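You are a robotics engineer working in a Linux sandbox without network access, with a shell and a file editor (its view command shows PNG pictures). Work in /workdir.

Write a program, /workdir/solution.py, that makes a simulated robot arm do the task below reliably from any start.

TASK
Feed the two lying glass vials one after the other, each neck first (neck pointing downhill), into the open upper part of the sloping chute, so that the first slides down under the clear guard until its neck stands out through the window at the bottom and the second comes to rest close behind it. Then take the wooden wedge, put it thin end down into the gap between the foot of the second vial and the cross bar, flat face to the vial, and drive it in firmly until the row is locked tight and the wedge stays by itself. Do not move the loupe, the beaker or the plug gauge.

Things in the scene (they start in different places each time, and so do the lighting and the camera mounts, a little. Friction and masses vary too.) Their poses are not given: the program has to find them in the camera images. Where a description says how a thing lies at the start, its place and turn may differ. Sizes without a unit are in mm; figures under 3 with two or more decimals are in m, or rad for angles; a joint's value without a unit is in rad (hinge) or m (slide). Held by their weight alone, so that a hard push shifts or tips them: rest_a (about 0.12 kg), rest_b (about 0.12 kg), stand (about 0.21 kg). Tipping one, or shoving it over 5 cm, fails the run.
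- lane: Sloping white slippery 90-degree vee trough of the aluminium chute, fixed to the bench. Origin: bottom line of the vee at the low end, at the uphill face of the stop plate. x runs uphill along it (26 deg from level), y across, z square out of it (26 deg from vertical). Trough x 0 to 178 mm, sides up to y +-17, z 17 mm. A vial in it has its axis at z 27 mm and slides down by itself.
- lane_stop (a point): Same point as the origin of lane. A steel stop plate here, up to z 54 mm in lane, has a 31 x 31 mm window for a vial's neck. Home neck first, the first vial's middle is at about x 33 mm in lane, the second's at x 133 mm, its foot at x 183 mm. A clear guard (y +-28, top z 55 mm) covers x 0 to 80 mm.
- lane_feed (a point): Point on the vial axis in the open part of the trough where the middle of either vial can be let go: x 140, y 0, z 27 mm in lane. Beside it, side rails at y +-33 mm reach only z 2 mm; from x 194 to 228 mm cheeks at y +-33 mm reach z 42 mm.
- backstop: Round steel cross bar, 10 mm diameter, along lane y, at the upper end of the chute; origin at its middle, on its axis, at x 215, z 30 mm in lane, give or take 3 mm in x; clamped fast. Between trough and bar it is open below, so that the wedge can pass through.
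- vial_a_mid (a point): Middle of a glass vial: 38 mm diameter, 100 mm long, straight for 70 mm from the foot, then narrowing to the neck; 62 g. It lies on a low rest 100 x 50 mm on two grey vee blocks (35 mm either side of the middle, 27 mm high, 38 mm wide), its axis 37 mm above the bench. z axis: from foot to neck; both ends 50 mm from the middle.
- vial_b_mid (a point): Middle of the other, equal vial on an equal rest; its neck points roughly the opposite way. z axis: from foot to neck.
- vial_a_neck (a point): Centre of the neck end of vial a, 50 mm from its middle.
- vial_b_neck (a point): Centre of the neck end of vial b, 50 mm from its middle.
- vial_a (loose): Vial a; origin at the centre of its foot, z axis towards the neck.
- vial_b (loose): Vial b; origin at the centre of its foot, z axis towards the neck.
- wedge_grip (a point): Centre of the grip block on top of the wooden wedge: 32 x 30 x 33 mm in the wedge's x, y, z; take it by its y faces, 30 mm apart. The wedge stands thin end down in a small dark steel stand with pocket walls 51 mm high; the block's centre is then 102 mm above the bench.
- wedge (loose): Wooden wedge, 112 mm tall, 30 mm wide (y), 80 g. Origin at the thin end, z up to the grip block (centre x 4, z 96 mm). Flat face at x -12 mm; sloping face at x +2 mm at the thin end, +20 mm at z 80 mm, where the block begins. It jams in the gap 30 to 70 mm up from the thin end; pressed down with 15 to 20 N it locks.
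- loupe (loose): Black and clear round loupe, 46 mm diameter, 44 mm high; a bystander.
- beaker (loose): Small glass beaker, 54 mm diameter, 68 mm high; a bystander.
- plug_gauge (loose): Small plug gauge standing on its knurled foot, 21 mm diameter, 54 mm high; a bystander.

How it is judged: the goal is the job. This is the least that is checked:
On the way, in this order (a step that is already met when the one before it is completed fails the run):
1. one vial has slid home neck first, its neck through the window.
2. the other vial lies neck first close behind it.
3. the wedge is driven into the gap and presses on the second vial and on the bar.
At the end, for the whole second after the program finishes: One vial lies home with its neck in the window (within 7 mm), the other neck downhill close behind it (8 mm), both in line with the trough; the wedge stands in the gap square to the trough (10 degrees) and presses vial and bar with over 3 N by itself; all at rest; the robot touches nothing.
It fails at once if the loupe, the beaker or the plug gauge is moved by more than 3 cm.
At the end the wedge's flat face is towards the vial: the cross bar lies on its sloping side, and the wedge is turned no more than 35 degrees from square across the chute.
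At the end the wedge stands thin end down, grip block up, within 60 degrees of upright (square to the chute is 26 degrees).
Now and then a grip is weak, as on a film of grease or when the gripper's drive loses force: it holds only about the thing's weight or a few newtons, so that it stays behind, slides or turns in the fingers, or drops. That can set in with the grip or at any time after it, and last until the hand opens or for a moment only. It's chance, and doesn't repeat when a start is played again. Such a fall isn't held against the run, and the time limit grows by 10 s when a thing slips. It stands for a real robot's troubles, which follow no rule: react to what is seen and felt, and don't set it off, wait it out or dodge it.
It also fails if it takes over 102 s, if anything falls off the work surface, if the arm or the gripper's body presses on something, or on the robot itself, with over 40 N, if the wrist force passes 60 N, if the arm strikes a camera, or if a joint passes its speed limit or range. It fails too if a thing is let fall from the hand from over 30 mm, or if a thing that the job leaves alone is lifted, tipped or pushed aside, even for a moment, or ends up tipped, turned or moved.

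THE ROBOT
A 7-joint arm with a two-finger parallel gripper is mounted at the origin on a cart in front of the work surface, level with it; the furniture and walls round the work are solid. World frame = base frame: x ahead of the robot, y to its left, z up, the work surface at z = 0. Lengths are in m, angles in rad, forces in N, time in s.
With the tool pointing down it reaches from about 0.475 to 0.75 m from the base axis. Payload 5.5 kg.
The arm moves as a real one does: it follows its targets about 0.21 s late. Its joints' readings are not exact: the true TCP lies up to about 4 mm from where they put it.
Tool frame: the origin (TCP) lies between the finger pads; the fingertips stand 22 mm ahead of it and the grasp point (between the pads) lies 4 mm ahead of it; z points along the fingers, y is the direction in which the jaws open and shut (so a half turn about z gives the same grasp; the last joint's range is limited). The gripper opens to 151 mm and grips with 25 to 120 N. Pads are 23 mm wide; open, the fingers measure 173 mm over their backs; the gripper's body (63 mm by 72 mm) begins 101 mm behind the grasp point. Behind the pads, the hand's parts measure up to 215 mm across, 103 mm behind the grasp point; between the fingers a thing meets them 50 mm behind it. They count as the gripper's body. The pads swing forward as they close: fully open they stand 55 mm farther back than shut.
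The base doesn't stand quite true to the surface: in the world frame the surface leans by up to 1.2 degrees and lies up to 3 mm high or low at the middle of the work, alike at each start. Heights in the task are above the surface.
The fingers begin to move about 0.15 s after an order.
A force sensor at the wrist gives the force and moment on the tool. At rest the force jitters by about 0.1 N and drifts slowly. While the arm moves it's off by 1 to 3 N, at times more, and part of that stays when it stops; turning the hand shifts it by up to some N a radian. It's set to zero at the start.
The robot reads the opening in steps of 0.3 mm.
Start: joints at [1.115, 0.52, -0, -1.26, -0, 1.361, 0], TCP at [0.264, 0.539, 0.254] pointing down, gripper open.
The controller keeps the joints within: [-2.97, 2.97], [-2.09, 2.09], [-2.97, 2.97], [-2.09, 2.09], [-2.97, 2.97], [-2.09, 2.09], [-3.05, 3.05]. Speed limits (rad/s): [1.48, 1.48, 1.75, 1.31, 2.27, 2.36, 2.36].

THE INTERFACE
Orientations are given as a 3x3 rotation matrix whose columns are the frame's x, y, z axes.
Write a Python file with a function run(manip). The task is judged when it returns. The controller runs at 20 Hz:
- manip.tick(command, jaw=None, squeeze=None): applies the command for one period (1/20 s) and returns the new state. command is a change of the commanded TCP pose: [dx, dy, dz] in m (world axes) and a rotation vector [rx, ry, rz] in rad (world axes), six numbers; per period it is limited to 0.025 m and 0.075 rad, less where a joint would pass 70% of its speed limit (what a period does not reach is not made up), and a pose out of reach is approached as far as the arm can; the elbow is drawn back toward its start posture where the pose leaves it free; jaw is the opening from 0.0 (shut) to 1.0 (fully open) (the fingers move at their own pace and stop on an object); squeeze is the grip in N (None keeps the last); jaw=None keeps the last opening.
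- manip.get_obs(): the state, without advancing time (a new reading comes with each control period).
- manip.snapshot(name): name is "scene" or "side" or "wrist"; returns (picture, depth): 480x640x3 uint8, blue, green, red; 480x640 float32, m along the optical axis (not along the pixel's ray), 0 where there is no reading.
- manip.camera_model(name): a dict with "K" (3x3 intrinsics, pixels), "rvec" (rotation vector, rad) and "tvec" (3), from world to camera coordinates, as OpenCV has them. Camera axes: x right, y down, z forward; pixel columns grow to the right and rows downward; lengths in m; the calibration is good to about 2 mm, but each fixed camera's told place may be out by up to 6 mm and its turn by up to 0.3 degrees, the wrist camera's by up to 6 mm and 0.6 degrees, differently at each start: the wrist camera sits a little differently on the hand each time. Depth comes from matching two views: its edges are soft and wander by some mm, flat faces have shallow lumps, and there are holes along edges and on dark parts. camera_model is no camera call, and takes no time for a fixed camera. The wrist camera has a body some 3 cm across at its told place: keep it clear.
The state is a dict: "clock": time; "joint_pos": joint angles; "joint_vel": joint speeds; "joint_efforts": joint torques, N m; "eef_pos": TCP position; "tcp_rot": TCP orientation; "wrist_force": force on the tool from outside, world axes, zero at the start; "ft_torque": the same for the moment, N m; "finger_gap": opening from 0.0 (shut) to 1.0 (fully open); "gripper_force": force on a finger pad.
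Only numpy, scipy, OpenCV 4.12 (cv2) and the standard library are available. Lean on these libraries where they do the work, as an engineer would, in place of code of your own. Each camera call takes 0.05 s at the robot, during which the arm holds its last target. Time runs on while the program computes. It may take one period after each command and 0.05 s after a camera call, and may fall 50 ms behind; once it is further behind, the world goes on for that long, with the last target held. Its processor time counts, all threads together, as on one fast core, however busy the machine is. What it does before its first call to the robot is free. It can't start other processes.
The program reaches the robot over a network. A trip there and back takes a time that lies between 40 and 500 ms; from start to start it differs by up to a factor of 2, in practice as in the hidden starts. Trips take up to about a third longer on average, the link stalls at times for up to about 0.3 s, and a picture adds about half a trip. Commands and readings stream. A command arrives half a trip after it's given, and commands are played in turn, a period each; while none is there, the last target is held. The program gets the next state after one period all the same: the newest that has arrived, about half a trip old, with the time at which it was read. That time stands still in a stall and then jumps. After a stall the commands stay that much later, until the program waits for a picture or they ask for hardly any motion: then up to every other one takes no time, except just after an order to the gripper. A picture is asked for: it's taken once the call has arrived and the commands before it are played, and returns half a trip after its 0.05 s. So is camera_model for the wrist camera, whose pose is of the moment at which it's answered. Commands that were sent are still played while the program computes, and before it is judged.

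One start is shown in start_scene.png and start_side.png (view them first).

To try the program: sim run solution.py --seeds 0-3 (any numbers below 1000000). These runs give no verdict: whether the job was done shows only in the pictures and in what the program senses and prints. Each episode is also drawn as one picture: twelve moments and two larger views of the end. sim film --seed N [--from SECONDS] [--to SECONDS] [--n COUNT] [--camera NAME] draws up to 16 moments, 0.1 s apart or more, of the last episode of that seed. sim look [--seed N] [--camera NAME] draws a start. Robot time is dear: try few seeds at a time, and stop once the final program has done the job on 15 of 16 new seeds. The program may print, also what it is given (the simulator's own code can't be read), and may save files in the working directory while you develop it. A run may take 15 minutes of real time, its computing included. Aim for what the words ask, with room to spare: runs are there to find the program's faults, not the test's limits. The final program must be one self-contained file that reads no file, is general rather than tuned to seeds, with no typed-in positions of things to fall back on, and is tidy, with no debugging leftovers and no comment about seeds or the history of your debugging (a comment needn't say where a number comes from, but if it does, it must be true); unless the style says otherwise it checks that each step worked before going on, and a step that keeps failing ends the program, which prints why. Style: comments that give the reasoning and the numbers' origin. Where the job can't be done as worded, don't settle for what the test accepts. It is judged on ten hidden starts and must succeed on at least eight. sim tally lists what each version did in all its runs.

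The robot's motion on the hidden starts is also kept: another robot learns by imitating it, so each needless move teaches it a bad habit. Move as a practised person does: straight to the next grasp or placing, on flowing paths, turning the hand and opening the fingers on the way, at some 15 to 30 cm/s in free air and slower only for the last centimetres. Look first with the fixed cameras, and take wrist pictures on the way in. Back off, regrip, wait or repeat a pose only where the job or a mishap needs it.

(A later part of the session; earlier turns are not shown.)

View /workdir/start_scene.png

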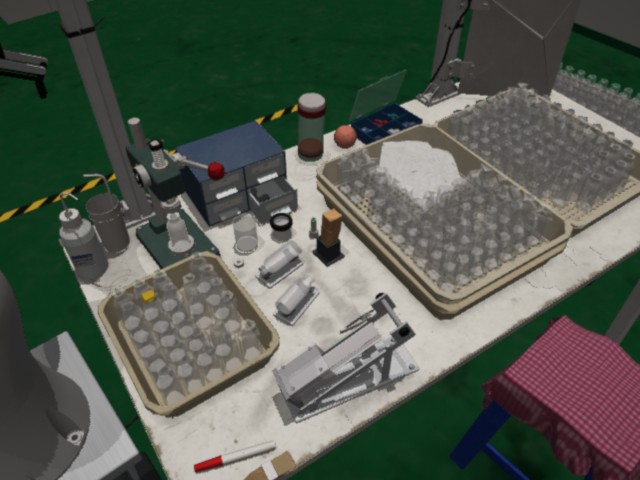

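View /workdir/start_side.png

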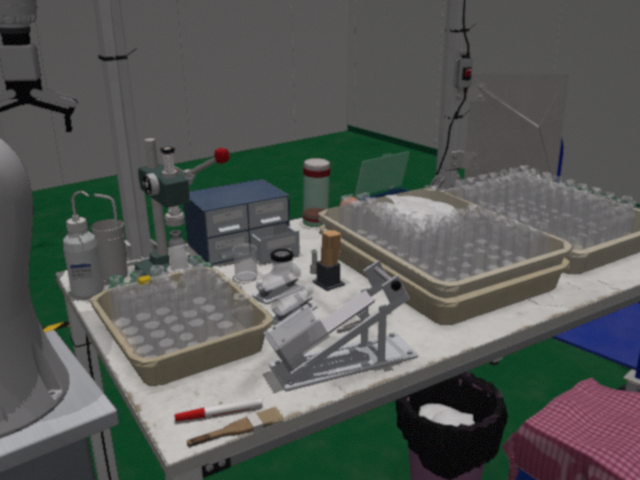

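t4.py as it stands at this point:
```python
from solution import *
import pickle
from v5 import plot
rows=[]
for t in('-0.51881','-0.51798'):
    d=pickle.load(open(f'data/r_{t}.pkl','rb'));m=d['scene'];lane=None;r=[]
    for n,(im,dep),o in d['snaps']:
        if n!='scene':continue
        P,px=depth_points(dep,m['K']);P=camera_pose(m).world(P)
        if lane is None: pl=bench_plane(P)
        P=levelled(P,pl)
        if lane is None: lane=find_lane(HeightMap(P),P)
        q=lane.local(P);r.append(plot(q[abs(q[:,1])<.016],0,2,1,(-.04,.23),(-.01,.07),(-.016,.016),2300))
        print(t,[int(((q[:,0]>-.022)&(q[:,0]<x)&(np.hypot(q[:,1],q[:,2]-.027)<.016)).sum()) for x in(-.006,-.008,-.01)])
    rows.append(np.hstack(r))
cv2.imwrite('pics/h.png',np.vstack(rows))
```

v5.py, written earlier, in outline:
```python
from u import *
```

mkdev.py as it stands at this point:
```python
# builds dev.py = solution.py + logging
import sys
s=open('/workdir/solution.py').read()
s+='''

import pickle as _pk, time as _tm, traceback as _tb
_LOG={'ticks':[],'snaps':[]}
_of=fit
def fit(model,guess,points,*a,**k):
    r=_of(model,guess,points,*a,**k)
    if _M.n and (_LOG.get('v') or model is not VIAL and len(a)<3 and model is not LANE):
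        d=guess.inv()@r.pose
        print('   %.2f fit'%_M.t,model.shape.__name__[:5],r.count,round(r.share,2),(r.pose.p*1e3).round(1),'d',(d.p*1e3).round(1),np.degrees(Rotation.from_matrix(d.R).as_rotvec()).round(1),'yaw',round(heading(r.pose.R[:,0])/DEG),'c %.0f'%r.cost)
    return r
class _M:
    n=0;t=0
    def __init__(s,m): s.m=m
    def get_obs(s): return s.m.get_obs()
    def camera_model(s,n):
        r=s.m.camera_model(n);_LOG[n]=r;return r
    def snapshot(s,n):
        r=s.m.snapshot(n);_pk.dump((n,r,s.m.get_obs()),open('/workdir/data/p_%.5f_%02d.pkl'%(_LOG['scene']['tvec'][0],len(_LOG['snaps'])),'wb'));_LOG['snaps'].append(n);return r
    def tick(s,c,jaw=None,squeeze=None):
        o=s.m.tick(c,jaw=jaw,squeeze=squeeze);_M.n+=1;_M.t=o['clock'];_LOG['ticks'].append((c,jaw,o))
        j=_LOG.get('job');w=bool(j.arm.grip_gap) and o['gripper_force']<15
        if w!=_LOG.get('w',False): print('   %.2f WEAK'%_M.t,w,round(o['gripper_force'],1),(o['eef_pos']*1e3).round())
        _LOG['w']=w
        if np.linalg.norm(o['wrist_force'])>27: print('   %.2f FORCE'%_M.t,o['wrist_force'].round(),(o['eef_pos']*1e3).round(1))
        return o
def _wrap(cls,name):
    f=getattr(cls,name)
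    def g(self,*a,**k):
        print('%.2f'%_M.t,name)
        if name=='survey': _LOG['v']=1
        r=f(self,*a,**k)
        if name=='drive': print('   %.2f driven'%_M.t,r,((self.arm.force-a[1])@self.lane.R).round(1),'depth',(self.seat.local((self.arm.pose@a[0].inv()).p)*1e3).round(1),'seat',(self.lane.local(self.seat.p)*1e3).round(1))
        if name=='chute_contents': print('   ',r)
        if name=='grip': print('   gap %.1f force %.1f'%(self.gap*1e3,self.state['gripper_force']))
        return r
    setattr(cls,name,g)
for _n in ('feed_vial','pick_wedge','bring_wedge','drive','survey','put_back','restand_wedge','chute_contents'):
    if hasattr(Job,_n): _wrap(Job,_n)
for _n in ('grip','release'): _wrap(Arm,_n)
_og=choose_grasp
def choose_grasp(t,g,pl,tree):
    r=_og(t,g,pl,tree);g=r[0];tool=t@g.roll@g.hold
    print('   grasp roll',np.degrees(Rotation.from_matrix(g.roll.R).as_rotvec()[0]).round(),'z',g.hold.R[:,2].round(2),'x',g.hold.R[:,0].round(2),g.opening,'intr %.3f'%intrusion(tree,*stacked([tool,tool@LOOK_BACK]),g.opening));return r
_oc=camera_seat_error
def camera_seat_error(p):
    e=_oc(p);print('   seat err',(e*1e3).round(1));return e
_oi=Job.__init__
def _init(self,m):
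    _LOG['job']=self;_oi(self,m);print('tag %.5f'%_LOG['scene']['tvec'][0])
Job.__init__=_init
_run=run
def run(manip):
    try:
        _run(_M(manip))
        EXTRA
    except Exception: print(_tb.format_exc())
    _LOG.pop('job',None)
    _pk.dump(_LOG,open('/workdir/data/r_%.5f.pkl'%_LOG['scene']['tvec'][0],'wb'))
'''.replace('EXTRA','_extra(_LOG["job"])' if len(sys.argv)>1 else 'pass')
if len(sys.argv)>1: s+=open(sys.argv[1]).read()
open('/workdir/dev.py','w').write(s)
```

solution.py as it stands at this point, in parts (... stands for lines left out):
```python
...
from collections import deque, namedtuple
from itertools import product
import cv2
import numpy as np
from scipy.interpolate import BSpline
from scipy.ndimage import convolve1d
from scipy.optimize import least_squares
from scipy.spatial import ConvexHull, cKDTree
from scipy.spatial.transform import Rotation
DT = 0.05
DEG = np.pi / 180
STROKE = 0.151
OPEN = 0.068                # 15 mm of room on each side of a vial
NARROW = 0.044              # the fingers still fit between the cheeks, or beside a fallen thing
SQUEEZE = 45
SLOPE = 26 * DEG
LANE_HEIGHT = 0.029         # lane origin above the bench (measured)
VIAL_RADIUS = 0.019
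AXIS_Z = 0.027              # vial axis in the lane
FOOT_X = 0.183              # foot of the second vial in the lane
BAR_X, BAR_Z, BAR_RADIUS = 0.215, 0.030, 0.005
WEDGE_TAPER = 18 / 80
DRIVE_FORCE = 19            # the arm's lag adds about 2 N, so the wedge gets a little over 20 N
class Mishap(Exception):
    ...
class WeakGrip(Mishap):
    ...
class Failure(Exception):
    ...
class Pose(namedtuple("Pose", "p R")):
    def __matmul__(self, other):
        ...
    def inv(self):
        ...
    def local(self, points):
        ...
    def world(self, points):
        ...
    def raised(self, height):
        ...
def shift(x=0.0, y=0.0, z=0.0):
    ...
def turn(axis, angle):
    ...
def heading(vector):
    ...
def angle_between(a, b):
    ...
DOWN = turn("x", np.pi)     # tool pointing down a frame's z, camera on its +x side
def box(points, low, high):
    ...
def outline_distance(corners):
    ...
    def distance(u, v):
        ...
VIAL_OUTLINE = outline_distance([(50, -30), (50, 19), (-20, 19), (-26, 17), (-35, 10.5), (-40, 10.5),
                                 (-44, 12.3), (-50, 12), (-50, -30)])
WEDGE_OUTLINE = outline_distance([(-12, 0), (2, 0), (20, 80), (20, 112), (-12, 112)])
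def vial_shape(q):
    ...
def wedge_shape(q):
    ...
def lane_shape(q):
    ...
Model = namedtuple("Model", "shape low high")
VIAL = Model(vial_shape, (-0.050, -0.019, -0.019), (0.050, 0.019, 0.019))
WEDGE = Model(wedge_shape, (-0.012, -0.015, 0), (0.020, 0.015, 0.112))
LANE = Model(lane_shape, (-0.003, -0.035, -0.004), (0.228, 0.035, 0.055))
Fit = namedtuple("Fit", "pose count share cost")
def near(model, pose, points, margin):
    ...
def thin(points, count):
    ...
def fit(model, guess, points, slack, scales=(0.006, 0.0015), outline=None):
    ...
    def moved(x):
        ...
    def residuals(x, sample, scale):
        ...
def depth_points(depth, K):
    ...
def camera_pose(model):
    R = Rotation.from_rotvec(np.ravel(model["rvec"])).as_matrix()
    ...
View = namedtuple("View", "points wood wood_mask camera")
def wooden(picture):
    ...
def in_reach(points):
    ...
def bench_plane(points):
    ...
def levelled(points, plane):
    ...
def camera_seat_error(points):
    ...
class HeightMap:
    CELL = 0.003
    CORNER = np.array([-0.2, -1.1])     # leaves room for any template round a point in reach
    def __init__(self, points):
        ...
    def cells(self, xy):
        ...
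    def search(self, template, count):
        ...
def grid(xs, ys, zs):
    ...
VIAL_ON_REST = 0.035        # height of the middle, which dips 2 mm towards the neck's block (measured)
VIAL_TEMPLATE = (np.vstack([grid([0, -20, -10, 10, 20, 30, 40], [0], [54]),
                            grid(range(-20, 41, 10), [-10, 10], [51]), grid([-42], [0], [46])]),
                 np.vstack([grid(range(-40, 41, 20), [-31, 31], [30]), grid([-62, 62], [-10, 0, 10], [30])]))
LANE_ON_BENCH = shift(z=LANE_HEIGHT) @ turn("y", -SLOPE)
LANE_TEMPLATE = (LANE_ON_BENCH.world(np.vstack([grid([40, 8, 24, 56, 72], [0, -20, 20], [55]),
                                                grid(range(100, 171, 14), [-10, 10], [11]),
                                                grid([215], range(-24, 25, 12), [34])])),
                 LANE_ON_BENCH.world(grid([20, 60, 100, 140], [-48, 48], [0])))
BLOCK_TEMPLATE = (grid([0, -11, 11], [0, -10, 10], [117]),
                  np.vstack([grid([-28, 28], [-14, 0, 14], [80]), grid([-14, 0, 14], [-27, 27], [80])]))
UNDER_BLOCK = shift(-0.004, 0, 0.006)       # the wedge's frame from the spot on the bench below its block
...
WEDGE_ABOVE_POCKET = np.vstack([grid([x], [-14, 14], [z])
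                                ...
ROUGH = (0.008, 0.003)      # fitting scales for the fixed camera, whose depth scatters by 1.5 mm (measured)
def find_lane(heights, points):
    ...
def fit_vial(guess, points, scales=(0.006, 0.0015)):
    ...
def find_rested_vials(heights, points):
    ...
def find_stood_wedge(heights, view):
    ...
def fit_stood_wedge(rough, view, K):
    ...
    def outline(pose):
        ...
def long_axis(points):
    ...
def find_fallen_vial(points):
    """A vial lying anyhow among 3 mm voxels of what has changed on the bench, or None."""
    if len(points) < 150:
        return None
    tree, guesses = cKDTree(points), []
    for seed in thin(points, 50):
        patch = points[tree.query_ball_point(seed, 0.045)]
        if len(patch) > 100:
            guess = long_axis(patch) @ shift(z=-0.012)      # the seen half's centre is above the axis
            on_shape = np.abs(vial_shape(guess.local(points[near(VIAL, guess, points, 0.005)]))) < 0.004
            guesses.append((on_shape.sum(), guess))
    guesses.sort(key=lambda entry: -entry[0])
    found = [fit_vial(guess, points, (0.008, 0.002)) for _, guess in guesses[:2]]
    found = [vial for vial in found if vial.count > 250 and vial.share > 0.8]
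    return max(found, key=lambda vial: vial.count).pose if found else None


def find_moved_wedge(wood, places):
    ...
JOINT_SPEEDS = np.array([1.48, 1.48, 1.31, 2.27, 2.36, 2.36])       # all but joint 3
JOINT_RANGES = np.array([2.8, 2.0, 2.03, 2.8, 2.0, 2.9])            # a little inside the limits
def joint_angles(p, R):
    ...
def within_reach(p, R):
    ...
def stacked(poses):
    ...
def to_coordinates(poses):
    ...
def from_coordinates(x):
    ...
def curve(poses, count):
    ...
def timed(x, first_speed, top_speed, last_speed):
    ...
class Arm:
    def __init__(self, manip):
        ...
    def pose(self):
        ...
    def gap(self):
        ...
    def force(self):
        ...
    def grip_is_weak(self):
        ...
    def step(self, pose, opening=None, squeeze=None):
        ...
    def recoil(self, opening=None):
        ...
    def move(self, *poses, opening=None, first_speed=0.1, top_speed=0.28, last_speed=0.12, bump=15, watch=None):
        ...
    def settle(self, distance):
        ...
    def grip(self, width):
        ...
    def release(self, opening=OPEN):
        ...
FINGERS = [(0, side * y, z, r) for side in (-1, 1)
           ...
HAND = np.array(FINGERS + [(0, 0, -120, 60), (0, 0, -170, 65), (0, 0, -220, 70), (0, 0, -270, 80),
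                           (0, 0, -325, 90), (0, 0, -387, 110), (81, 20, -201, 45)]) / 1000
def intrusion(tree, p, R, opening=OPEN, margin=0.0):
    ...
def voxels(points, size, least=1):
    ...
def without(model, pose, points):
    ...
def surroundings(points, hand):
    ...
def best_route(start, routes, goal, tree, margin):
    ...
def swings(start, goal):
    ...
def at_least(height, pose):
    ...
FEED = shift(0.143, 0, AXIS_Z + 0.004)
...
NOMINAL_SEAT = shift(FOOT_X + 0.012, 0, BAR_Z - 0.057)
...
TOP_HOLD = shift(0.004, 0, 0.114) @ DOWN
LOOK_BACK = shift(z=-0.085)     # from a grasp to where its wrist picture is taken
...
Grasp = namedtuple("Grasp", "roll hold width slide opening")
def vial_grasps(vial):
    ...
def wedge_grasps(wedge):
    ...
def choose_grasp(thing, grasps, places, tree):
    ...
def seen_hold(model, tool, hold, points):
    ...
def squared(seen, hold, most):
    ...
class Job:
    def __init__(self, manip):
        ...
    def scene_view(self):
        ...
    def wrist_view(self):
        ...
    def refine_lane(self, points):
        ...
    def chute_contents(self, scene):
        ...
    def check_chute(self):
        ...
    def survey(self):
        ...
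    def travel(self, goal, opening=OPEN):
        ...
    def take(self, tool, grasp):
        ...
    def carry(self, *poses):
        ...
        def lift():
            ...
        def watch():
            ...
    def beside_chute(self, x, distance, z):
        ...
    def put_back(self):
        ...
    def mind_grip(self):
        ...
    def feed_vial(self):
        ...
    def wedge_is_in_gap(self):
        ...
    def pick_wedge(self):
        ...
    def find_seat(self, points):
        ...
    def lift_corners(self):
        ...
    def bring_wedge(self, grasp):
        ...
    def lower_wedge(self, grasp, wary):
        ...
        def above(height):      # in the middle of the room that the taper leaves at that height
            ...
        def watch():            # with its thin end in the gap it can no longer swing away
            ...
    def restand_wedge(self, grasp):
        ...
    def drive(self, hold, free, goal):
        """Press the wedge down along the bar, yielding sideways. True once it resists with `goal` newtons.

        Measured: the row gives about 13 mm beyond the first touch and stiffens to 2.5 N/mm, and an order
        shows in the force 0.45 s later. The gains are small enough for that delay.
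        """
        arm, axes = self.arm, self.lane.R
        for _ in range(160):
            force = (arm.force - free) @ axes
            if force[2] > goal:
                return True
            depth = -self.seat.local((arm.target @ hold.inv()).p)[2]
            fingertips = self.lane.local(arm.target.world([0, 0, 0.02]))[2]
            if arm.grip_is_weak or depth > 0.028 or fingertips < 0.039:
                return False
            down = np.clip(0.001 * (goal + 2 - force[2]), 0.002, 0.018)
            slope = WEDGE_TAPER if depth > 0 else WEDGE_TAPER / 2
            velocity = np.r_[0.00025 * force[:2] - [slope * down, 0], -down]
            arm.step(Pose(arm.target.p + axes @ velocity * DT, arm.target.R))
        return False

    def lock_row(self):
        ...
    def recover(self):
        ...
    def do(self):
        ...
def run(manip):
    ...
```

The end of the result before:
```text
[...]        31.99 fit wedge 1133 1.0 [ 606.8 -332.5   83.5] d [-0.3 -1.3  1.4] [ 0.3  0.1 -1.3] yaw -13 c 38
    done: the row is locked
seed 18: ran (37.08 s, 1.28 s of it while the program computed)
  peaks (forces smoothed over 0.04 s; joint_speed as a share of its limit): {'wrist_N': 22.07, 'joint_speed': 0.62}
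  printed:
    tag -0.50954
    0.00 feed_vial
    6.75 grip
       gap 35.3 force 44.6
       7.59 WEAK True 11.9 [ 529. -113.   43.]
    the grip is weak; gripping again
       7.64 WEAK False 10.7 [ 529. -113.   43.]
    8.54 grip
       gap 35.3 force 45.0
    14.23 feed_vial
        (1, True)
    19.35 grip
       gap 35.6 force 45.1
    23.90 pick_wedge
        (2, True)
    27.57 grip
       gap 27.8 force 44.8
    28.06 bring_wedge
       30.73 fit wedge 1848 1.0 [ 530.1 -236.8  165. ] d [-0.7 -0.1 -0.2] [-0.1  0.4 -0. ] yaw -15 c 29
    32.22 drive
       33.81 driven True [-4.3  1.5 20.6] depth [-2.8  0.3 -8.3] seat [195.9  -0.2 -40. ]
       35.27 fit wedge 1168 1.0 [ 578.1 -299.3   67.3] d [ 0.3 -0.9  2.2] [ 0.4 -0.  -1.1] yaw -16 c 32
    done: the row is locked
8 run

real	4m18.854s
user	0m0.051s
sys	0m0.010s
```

```bash
cd /workdir; cat > t4.py <<'E'
from solution import *
import pickle,glob
for f in sorted(glob.glob('data/r_*.pkl')):
    t=f[7:-4];fs=sorted(glob.glob(f'data/p_{t}_*.pkl'))
    if not fs: continue
    m=pickle.load(open(f,'rb'))['scene'];lane=None;r=[];K=m['K'];cam=camera_pose(m)
    for g in fs:
        n,(im,dep),o=pickle.load(open(g,'rb'))
        if n!='scene':continue
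        P,px=depth_points(dep,K);P=cam.world(P)
        if lane is None: pl=bench_plane(P)
        P=levelled(P,pl)
        if lane is None: lane=find_lane(HeightMap(P),P);q=lane.local(P);k=(abs(q[:,1])<.017)&(q[:,2]<.02)&(q[:,2]>-.005)&(q[:,0]>.06)&(q[:,0]<.11);x0=q[k,0];y0=q[k,1];pix=(px[0][k],px[1][k]);d0=dep
        q=lane.local(P);a=int(((q[:,0]>.078)&(q[:,0] < 0.09) & (q[:, 2] < 0.047)&(q[:,2]>.023) & (np.abs(q[:, 1]) < 0.017)).sum())
        c=(d0[pix]-dep[pix]>.008)&(dep[pix]>0)
        r.append((a,int(c.sum()),int((dep[pix]==0).sum())))
    print(t,len(x0),r)
E
python3 t4.py
```

```text
-0.50289 254 [(1, 0, 0), (49, 77, 1), (59, 221, 1)]
-0.50452 190 [(0, 0, 0), (12, 30, 3), (40, 154, 1)]
-0.50954 296 [(0, 0, 0), (59, 88, 0), (72, 263, 0)]
-0.51467 256 [(0, 0, 0), (36, 55, 4), (85, 221, 9)]
-0.51483 232 [(1, 0, 0), (14, 44, 1), (66, 202, 7)]
-0.51696 243 [(0, 0, 0), (36, 55, 4), (65, 207, 3)]
-0.51796 176 [(0, 0, 0), (5, 23, 0), (5, 26, 3), (7, 23, 1), (8, 32, 0), (7, 14, 1), (6, 12, 0), (3, 18, 0), (6, 16, 0), (2, 26, 0)]
-0.51859 232 [(0, 0, 0), (22, 52, 0), (68, 202, 2)]
-0.52180 193 [(0, 0, 0), (21, 34, 1), (66, 178, 3)]
-0.52202 198 [(1, 0, 0), (17, 38, 2), (52, 179, 0)]
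```

```bash
cd /workdir; python3 - <<'E'
s=open('solution.py').read()
def rep(a,b):
    global s
    assert s.count(a)==1,(s.count(a),a)
    s=s.replace(a,b)
rep("vial.count > 250 and vial.share > 0.8]","vial.count > 250 and vial.share > 0.7 and vial.pose.p[2] > 0.01]")
rep('''            down = np.clip(0.001 * (goal + 2 - force[2]), 0.002, 0.018)
''','''            coming = force[2] + 2500 * (arm.pose.p - arm.target.p) @ axes[:, 2]     # once the arm has caught up
            down = np.clip(0.002 * (goal + 5 - coming), 0.0015, 0.018)
''')
rep(">= 8)",">= 2)")
open('solution.py','w').write(s)
s=open('mkdev.py').read()
s=s.replace("        o=s.m.tick(c,jaw=jaw","""        if '_inject' in globals(): jaw=_inject(_LOG.get('job'),jaw)
        o=s.m.tick(c,jaw=jaw""").replace("""'_extra(_LOG["job"])' if len(sys.argv)>1 else 'pass'""","""'globals().get("_extra",lambda j:0)(_LOG["job"])'""")
open('mkdev.py','w').write(s)
E
cat > inj.py <<'E'

_I={'n':0,'grips':0,'was':False,'left':0,'done':False}
_cc=Job.check_chute
def _cc2(self):
    if self.fed: self.manip.camera_model('side');self.manip.snapshot('side')
    _cc(self)
Job.check_chute=_cc2
def _inject(j,jaw):
    h=bool(j.arm.grip_gap)
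    if h and not _I['was']: _I['grips']+=1
    _I['was']=h
    k=int(abs(_LOG['scene']['tvec'][0])*1e7)
    which=WHICH(k);frac=(k//7%100)/100
    if h and not _I['done'] and _I['grips']==which:
        a=j.picked_at.p;b=j.lane.world(FEED.p)
        if np.linalg.norm((j.arm.pose.p-a)[:2])>frac*.85*np.linalg.norm((b-a)[:2]) and j.arm.pose.p[2]-a[2]>.05:
            _I['done']=True;_I['left']=5;print('   %.2f INJECT'%_M.t,which,frac,(j.arm.pose.p*1e3).round());return (j.arm.gap+.005)/STROKE
    if _I['left']:
        _I['left']-=1
        if not _I['left']: return 0.0
    return jaw
WHICH=lambda k:1+k%2
E
python3 mkdev.py inj.py; time sim run dev.py --seeds 14,19-21 | grep -v 'release\|chute_contents\|seat err'
```

```text
seed 14: ran (45.55 s, 1.01 s of it while the program computed)
  peaks (forces smoothed over 0.04 s; joint_speed as a share of its limit): {'wrist_N': 22.98, 'joint_speed': 0.62}
  printed:
    tag -0.51796
    0.00 feed_vial
       grasp roll 0.0 z [-0.16  0.   -0.99] x [-0.99  0.    0.16] 0.068 intr 0.000
    5.53 grip
       gap 35.3 force 44.6
    11.57 feed_vial
       grasp roll 0.0 z [-0.16 -0.   -0.99] x [ 0.99  0.   -0.16] 0.068 intr 0.000
        (1, True)
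    16.68 grip
       gap 35.6 force 45.2
       18.67 INJECT 2 0.4 [535. -86. 171.]
       19.02 WEAK True 0.0 [ 512. -181.  175.]
       19.36 WEAK False 0.0 [ 505. -236.  178.]
    19.4 s: it slipped out of the fingers
    19.82 survey
        (1, True)
       21.06 fit vial_ 686 0.85 [ 529.2 -135.5   17.4] d [-8.4  4.4 -2.3] [ 0.  -0.7  0.9] yaw -34 c 82
       21.06 fit vial_ 783 0.91 [ 542.7 -144.9   17.4] d [-8.  -4.5 -1.8] [-0.   2.3  0.8] yaw 146 c 64
       21.06 fit vial_ 711 0.91 [ 526.7 -133.9   17.4] d [-3.4  4.5 -2.3] [ 0.   2.8 -2.2] yaw -34 c 77
       21.06 fit vial_ 779 0.91 [ 542.4 -144.8   17.4] d [-15.7  -3.5  -2.9] [-0.  -1.3 -3. ] yaw 145 c 62
    21.06 feed_vial
       grasp roll 0.0 z [-0.16  0.   -0.99] x [-0.99  0.    0.16] 0.068 intr 0.000
       22.77 fit vial_ 3658 1.0 [ 544.4 -143.9   16. ] d [-0.8 -1.8 -1.4] [-0.  -0.1 -0.3] yaw 145 c 29
       22.77 fit vial_ 3086 0.91 [ 530.3 -134.    16. ] d [-16.4   1.9  -1.3] [ 0.   1.  -0.4] yaw -35 c 62
        (1, True)
    25.79 grip
       gap 35.6 force 44.6
       29.34 fit vial_ 6254 1.0 [ 501.5 -242.7  168.1] d [ 0.1 -0.6  0.3] [-0.  -0.1  0. ] yaw -3 c 25
       29.34 fit lane_ 10607 0.96 [ 415.9 -280.9   30.4] d [ 0.9 -0.3  0.1] [ 0.2 -0.3 -0.5] yaw -3 c 54
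    31.07 pick_wedge
       34.07 fit wedge 1159 1.0 [685.  -31.4   4.2] d [5.3 5.3 0.2] [ 1.8 -2.4  2.6] yaw 63 c 49
       34.07 fit wedge 1160 1.0 [691.9 -31.4   4. ] d [ 7.2 -0.8  0.1] [ 0.2 -2.8  0.6] yaw 151 c 54
       34.07 fit wedge 1157 1.0 [689.1 -23.8   4.3] d [ 1.9 -5.5  0.2] [-1.9 -0.8  1.1] yaw -119 c 54
       34.07 fit wedge 1160 1.0 [682.5 -25.8   4.4] d [-2.3  1.   0.2] [-0.1  0.5  1.3] yaw -28 c 31
       34.07 fit vial_ 941 1.0 [135.8  -0.2  26.6] d [ 2.8 -0.2 -0.4] [-0.  -0.3 -1.5] yaw -1 c 40
       34.07 fit vial_ 888 0.95 [133.9  -0.2  26.7] d [-0.9  0.2 -0.3] [ 0.   8.8 -5.4] yaw 175 c 68
        (2, True)
       grasp roll 0.0 z [ 0. -0. -1.] x [1. 0. 0.] 0.044 intr 0.006
    36.13 grip
       gap 27.8 force 45.0
    36.62 bring_wedge
       39.27 fit wedge 1784 1.0 [ 554.9 -242.6  165.9] d [ 1.5 -0.  -0.4] [-0.   0.  -0.1] yaw -4 c 26
       39.27 fit lane_ 524 0.28 [ 414.4 -277.6   29.8] d [-1.7  3.2  0.3] [ 0.1  0.  -0.2] yaw -4 c 191
       39.27 fit vial_ 1212 1.0 [135.7  -0.5  25.6] d [ 2.7 -0.5 -1.4] [ 0.  -0.3  0.1] yaw 0 c 38
    40.64 drive
       42.56 driven True [-1.8  1.  19.1] depth [ -2.9   0.1 -10.1] seat [197.7  -0.5 -29.1]
       43.91 fit wedge 1129 1.0 [ 607.8 -288.5   78.5] d [1.7 1.8 2.4] [-0.2 -0.8  0. ] yaw -4 c 33
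    done: the row is locked
seed 19: ran (43.86 s, 1.51 s of it while the program computed)
  peaks (forces smoothed over 0.04 s; joint_speed as a share of its limit): {'wrist_N': 21.32, 'joint_speed': 0.62}
  printed:
    tag -0.51304
    0.00 feed_vial
       grasp roll 0.0 z [-0.16  0.   -0.99] x [-0.99  0.    0.16] 0.068 intr 0.000
    6.68 grip
       gap 35.3 force 44.6
    12.53 feed_vial
       grasp roll 0.0 z [-0.16 -0.   -0.99] x [ 0.99  0.   -0.16] 0.068 intr 0.000
        (1, True)
    17.52 grip
       gap 35.6 force 45.1
       19.12 INJECT 2 0.12 [571. -34. 154.]
       19.42 WEAK True 0.0 [ 542. -103.  173.]
       19.77 WEAK False 0.0 [ 507. -192.  178.]
    19.8 s: it slipped out of the fingers
    20.17 survey
        (1, True)
       21.33 fit vial_ 334 0.52 [474.  181.6   0.8] d [-4.9  1.6 -4.5] [ 0.   3.2 -0.3] yaw -89 c 150
       21.33 fit vial_ 334 0.49 [474.1 181.    0.9] d [ 4.4 -1.6 -4.4] [ 0.   7.5 -3. ] yaw 88 c 153
       21.33 fit vial_ 271 0.45 [431.1 171.8   2.8] d [ 6.6  3.9 -3.2] [ 0.  6. -2.] yaw -10 c 159
       21.33 fit vial_ 337 0.54 [431.2 168.8   0.5] d [-6.9 -0.9 -5.5] [ 0.   1.2 -1.7] yaw 170 c 143
    21.5 s: a vial is not to be found
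    21.33 survey
        (1, True)
       22.12 fit vial_ 760 0.92 [ 539.1 -179.2   16.8] d [-0.8  2.6 -2.4] [ 0.   2.8 -3.3] yaw 15 c 60
       22.12 fit vial_ 636 0.78 [ 546.  -177.5   17.6] d [-6.3 -2.  -2.2] [ 0.   2.  -4.6] yaw -166 c 95
       22.12 fit vial_ 760 0.92 [ 539.1 -179.2   16.8] d [ 2.2  2.3 -2.6] [ 0.   3.7 -3.3] yaw 15 c 61
       22.12 fit vial_ 652 0.81 [ 541.  -178.9   17.5] d [-4.1 -2.  -2.1] [ 0.   5.2 -3.8] yaw -166 c 98
    22.12 feed_vial
       grasp roll -8.0 z [-0.16 -0.   -0.99] x [ 0.99  0.   -0.16] 0.068 intr 0.000
       23.92 fit vial_ 3408 1.0 [ 539.3 -178.2   15.7] d [ 0.5  1.  -1.1] [-0.  -0.   0.1] yaw 15 c 27
       23.92 fit vial_ 2383 0.7 [ 540.5 -178.    16.1] d [-1.6 -0.8 -0.8] [-0.   9.   1.3] yaw -164 c 121
        (1, True)
    26.77 grip
       gap 35.6 force 44.5
       29.27 fit vial_ 5710 1.0 [ 487.  -242.6  168.8] d [-1.1  0.5  0.8] [0.  0.1 0. ] yaw -17 c 25
       29.27 fit lane_ 4151 0.92 [ 401.4 -256.    27.3] d [ 2.9 -0.7 -2.5] [-0.6 -1.   0.9] yaw -16 c 59
    31.05 pick_wedge
       32.74 fit wedge 1560 1.0 [683.  -39.5   4. ] d [-0.7 -0.2 -0. ] [-0.4  0.5  0.1] yaw 0 c 26
       32.74 fit wedge 1560 1.0 [690.9 -43.4   3.8] d [ 3.8  0.7 -0. ] [ 0.2 -1.  -2.3] yaw 88 c 47
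       32.74 fit wedge 1558 1.0 [694.2 -39.3   3.7] d [ 5.3  0.  -0.1] [ 0.3 -2.8 -0.3] yaw 180 c 42
       32.74 fit wedge 1478 0.95 [691.5 -34.6   3.7] d [ 3.2 -0.1 -0.2] [ 0.1 -2.2 -2.7] yaw -93 c 72
       32.74 fit vial_ 903 1.0 [136.3   1.7  26.8] d [ 3.3  1.7 -0.2] [ 0.  -1.3  0.6] yaw 1 c 39
       32.74 fit vial_ 860 0.95 [137.5   1.7  27.2] d [-4.5 -1.7  0.2] [ 0.   9.3 -4.7] yaw 175 c 66
        (2, True)
       grasp roll 0.0 z [ 0. -0. -1.] x [1. 0. 0.] 0.044 intr 0.000
    34.62 grip
       gap 27.8 force 45.1
    35.06 bring_wedge
       37.72 fit wedge 1725 1.0 [ 540.  -249.3  165.1] d [-1.1 -0.1 -0.4] [-0.1 -0.  -0.5] yaw -16 c 31
       37.72 fit lane_ 595 0.31 [ 397.9 -255.8   26.5] d [-3.4 -0.8  0.7] [-0.2  0.  -0.1] yaw -16 c 185
       37.72 fit vial_ 1226 1.0 [138.    0.3  25.6] d [ 5.   0.3 -1.4] [-0.  -0.3 -0. ] yaw 0 c 37
    39.07 drive
       40.92 driven True [-1.7  1.7 19.2] depth [ -3.1   0.4 -11.2] seat [200.    0.3 -20.2]
       42.20 fit wedge 1127 1.0 [ 581.7 -306.7   86.2] d [1.  0.5 2. ] [-0.9 -0.2  0.5] yaw -16 c 32
    done: the row is locked
seed 20: ran (38.45 s, 1.71 s of it while the program computed)
  peaks (forces smoothed over 0.04 s; joint_speed as a share of its limit): {'wrist_N': 59.37, 'joint_speed': 0.59}
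  printed:
    tag -0.51725
    0.00 feed_vial
       grasp roll 0.0 z [-0.16  0.   -0.99] x [-0.99  0.    0.16] 0.068 intr 0.000
    5.88 grip
       gap 35.3 force 44.6
    11.63 feed_vial
       grasp roll 0.0 z [-0.16 -0.   -0.99] x [ 0.99  0.   -0.16] 0.068 intr 0.000
        (1, True)
    16.21 grip
       gap 35.6 force 45.3
       17.91 INJECT 2 0.25 [533. -70. 167.]
       18.20 WEAK True 0.0 [ 523. -148.  176.]
       18.55 WEAK False 0.0 [ 515. -224.  179.]
    18.6 s: it slipped out of the fingers
    18.90 survey
        (1, True)
       20.03 fit vial_ 614 1.0 [ 510.2 -209.7   16.4] d [-9.8 -1.9 -3.3] [ 0.   0.6 -0.6] yaw -13 c 30
       20.03 fit vial_ 567 1.0 [ 531.2 -214.2   17. ] d [-11.6   2.1  -3.4] [-0.   0.3 -0.1] yaw 168 c 44
       20.03 fit vial_ 614 1.0 [ 510.2 -209.6   16.4] d [-5.9 -1.9 -3. ] [ 0.   2.2 -1.3] yaw -13 c 30
       20.03 fit vial_ 567 1.0 [ 531.  -214.2   17. ] d [-15.4   2.3  -3.6] [-0.  -1.3 -0.9] yaw 168 c 48
    20.03 feed_vial
       grasp roll -24.0 z [-0.07 -0.   -1.  ] x [ 1.    0.   -0.07] 0.068 intr 0.010
       21.84 fit vial_ 3499 1.0 [ 512.5 -210.7   15.4] d [ 2.5 -0.6 -1. ] [-0.   0.4  0.3] yaw -12 c 30
       21.84 fit vial_ 2444 0.7 [ 515.  -210.8   16.1] d [-4.9  0.  -0.3] [-0.   5.7  5.6] yaw 173 c 116
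        (1, True)
       23.11 FORCE [ 3. 26. 21.] [ 524.6 -192.5   59.5]
       23.17 FORCE [ 3. 37. 31.] [ 524.8 -192.9   56.3]
       23.21 FORCE [ 3. 43. 36.] [ 524.9 -193.    54.8]
    23.2 s: the hand ran into something
    23.21 survey
       23.26 FORCE [ 3. 47. 39.] [ 525.  -193.1   53.5]
       23.32 FORCE [ 3. 41. 25.] [ 525.  -193.    53.5]
    23.3 s: the hand ran into something
    23.32 survey
       23.36 FORCE [  4.  24. -13.] [ 525.  -192.7   54.3]
        (1, True)
       24.88 fit vial_ 588 1.0 [ 511.2 -210.1   17. ] d [-14.4  -0.5  -4.7] [-0.  -1.8 -1.2] yaw -12 c 33
       24.88 fit vial_ 541 1.0 [ 533.1 -214.8   17.6] d [-8.   0.9 -3.8] [ 0.   2.7 -0.8] yaw 168 c 44
       24.88 fit vial_ 589 0.99 [ 511.1 -210.1   17. ] d [-20.2   0.1  -3.8] [-0.  -0.1 -1.6] yaw -12 c 33
       24.88 fit vial_ 541 1.0 [ 533.3 -214.7   17.6] d [-2.5  0.3 -3.6] [ 0.   0.8 -1.2] yaw 168 c 43
    24.88 feed_vial
       grasp roll -24.0 z [-0.07 -0.   -1.  ] x [ 1.    0.   -0.07] 0.068 intr 0.009
       26.39 fit vial_ 3503 1.0 [ 512.8 -210.7   15.7] d [ 1.8 -0.2 -1.3] [ 0.   0.5 -0.4] yaw -13 c 29
       26.39 fit vial_ 2432 0.69 [ 514.5 -211.    16.2] d [-3.5  0.2 -0.9] [-0.   7.4  3.7] yaw 171 c 119
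        (1, True)
       27.65 FORCE [ 2. 28. 22.] [ 525.  -192.6   59.3]
       27.69 FORCE [ 3. 35. 29.] [ 525.1 -192.9   57. ]
       27.75 FORCE [ 3. 42. 36.] [ 525.2 -193.2   54.8]
    27.8 s: the hand ran into something
    27.75 survey
       27.79 FORCE [ 4. 47. 38.] [ 525.3 -193.3   53.8]
       27.85 FORCE [ 3. 41. 26.] [ 525.3 -193.1   53.8]
    27.9 s: the hand ran into something
    27.85 survey
       27.89 FORCE [  5.  25. -10.] [ 525.3 -192.8   54.6]
        (1, True)
       29.22 fit vial_ 610 1.0 [ 510.5 -209.8   17.2] d [-19.6   0.6  -4.7] [-0.  -2.6 -1.4] yaw -12 c 34
       29.22 fit vial_ 556 0.99 [ 532.9 -214.6   17.8] d [-3.2 -0.1 -3.5] [ 0.   3.6 -1.2] yaw 168 c 45
       29.22 fit vial_ 551 0.91 [ 519.4 -211.8   17.5] d [-17.3   0.8  -4.4] [-0.  -3.3 -5.8] yaw -12 c 57
       29.22 fit vial_ 556 0.99 [ 533.  -214.6   17.8] d [ 3.5  0.5 -3.4] [ 0.   4.9 -5.2] yaw 168 c 41
    29.22 feed_vial
       grasp roll -24.0 z [-0.07 -0.   -1.  ] x [ 1.    0.   -0.07] 0.068 intr 0.009
       30.93 fit vial_ 3526 1.0 [ 512.7 -209.9   16.6] d [ 2.2  0.4 -0.6] [ 0.   0.4 -0.4] yaw -13 c 29
       30.93 fit vial_ 2515 0.71 [ 514.3 -210.5   17.1] d [-3.8 -0.1 -0.2] [-0.   7.3  3.9] yaw 172 c 119
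        (1, True)
       32.34 FORCE [ 3. 21. 17.] [ 524.4 -192.3   59.8]
       32.38 FORCE [ 2. 28. 23.] [ 524.6 -192.6   57.6]
       32.43 FORCE [ 2. 35. 29.] [ 524.7 -192.8   55.7]
    32.4 s: the hand ran into something
    32.43 survey
       32.48 FORCE [ 3. 39. 32.] [ 524.8 -193.    54.5]
       32.53 FORCE [ 3. 36. 26.] [ 524.8 -192.8   54.3]
    32.5 s: the hand ran into something
    32.53 survey
        (1, True)
       33.92 fit vial_ 576 0.99 [ 511.8 -210.1   17. ] d [-23.2  -3.9  -4.3] [ 0.  -1.6  3.5] yaw -12 c 33
       33.92 fit vial_ 527 1.0 [ 532.5 -214.7   17.6] d [ 2.1  2.5 -3.3] [-0.   2.7  3.7] yaw 168 c 41
       33.92 fit vial_ 576 0.99 [ 510.7 -209.9   16.9] d [-14.9   1.8  -6.5] [-0.  -4.9 -5.7] yaw -12 c 34
       33.92 fit vial_ 527 1.0 [ 532.6 -214.7   17.6] d [-7.3  0.4 -4.3] [ 0.   5.6 -5.6] yaw 168 c 44
    33.92 feed_vial
       grasp roll -24.0 z [-0.07 -0.   -1.  ] x [ 1.    0.   -0.07] 0.068 intr 0.010
       35.52 fit vial_ 3538 1.0 [ 512.5 -210.    16.8] d [ 0.7  0.3 -0.2] [-0.  -0.1 -0.2] yaw -13 c 28
       35.52 fit vial_ 2470 0.7 [ 515.4 -210.1   17.2] d [-3.5 -0.8  0.1] [-0.   6.   5.7] yaw 173 c 117
        (1, True)
       37.02 FORCE [ 3. 24. 20.] [ 524.7 -192.5   59.5]
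       37.06 FORCE [ 4. 31. 26.] [ 524.7 -192.7   57.4]
    37.1 s: the hand ran into something
    stopped: too many tries have failed
seed 21: stopped at 22.06 s: the force at the wrist passed 60 N (22.06 s, 1.08 s of it while the program computed)
  peaks (forces smoothed over 0.04 s; joint_speed as a share of its limit): {'wrist_N': 63.79, 'joint_speed': 0.6}
  printed:
    tag -0.51590
    0.00 feed_vial
       grasp roll 0.0 z [-0.16 -0.   -0.99] x [ 0.99  0.   -0.16] 0.068 intr 0.000
    6.19 grip
       gap 35.6 force 45.3
    10.46 feed_vial
       grasp roll -8.0 z [-0.07  0.   -1.  ] x [-1.    0.    0.07] 0.068 intr 0.000
        (1, True)
    13.95 grip
       gap 35.6 force 44.8
       15.24 INJECT 2 0.03 [574.   3.  93.]
       15.54 WEAK True 0.0 [572. -18. 146.]
       15.89 WEAK False 0.0 [569. -47. 164.]
    15.9 s: it slipped out of the fingers
    16.30 survey
        (1, True)
       17.79 fit vial_ 576 0.77 [610.  -44.2  15.6] d [-2.  6. -1.] [-0.   4.3  3.8] yaw -10 c 100
       17.79 fit vial_ 723 0.96 [609.9 -43.9  15.3] d [ 2.2 -6.3 -1.3] [ 0.   3.4 -0.9] yaw 165 c 46
       17.79 fit vial_ 388 0.52 [643.9 -67.2  26. ] d [0.  3.1 6.3] [-0.   7.3  0.1] yaw 149 c 150
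       17.79 fit vial_ 365 0.49 [646.  -64.4  28. ] d [0.6 0.3 8.2] [ 0.  -0.3  8.7] yaw -22 c 155
    17.79 feed_vial
       grasp roll 16.0 z [-0.16  0.   -0.99] x [-0.99  0.    0.16] 0.068 intr 0.006
       19.77 fit vial_ 3827 1.0 [612.7 -41.5  16.9] d [-2.2 -3.1  1.5] [-0.  -0.1 -0.7] yaw 165 c 28
       19.77 fit vial_ 3293 0.93 [594.7 -36.5  17. ] d [-16.5   3.3   1.7] [ 0.   1.  -1.1] yaw -16 c 61
        (1, True)
       21.95 FORCE [-5.  4. 27.] [605.6 -30.4  47.2]
       22.00 FORCE [-10.   6.  50.] [606.  -30.8  46.7]
    22.0 s: the hand ran into something
    22.00 survey
seed 14 drawn, picture: /workdir/pics/film_42_14.png
seed 19 drawn, picture: /workdir/pics/film_42_19.png
seed 20 drawn, picture: /workdir/pics/film_42_20.png
seed 21 drawn, picture: /workdir/pics/film_42_21.png
4 run

real	2m43.305s
user	0m0.041s
sys	0m0.019s
```

```bash
cd /workdir; cat > t6.py <<'E'
import pickle,glob,cv2,numpy as np,sys
ims=[]
for a in sys.argv[1:]:
    t,T=a.split(':')
    for g in sorted(glob.glob(f'data/p_{t}_*.pkl')):
        n,(im,dep),o=pickle.load(open(g,'rb'))
        if n=='wrist' and abs(o['clock']-float(T))<.6: ims.append(im);break
while len(ims)%3: ims.append(ims[0]*0)
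cv2.imwrite('pics/w.png',np.vstack([np.hstack(ims[i:i+3]) for i in range(0,len(ims),3)]))
E
python3 t6.py -0.51725:20.2 -0.51725:22 -0.51304:21.5 -0.51590:18 -0.51590:20 -0.51304:22.3
cat > t4.py <<'E'
from solution import *
import pickle,glob
from v5 import plot
rows=[]
for t in('-0.51796','-0.51304','-0.51725'):
    L=pickle.load(open(f'data/r_{t}.pkl','rb'));fs=sorted(glob.glob(f'data/p_{t}_*.pkl'));lane=None;r=[]
    for g in fs:
        n,(im,dep),o=pickle.load(open(g,'rb'))
        if n=='wrist' or (n=='scene' and lane is not None):continue
        m=L[n];P,px=depth_points(dep,m['K']);P=camera_pose(m).world(P)
        if lane is None: P=levelled(P,bench_plane(P));lane=find_lane(HeightMap(P),P);continue
        F=fit(LANE,lane,P,(8,8,6,.5,.5,1),ROUGH);q=F.pose.local(P);r.append(plot(q[abs(q[:,1])<.02],0,2,1,(-.04,.23),(-.01,.07),(-.02,.02),3300))
        print(t,F.count,F.share,[int(((q[:,0]>-.024)&(q[:,0]<x)&(np.hypot(q[:,1],q[:,2]-.027)<.016)).sum()) for x in(-.006,-.008,-.01)])
    rows.append(np.hstack([r[0],r[-1]]))
cv2.imwrite('pics/h.png',np.vstack(rows))
E
python3 t4.py
```

View /workdir/pics/w.png

View /workdir/pics/h.png

```text
-0.51796 2915 0.9529257927427264 [21, 6, 0]
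-0.51796 3002 0.9515055467511886 [15, 3, 0]
-0.51796 2421 0.7224709042076992 [31, 14, 2]
-0.51304 2983 0.9573170731707317 [0, 0, 0]
-0.51304 2954 0.9550598124797931 [0, 0, 0]
-0.51304 2616 0.7313391109868606 [1, 0, 0]
-0.51725 2626 0.9521392313270486 [16, 4, 0]
-0.51725 2696 0.957046503372382 [28, 17, 5]
-0.51725 2721 0.9574243490499648 [21, 15, 3]
-0.51725 2677 0.9449346981997883 [13, 3, 0]
-0.51725 2702 0.9527503526093088 [16, 7, 0]
```

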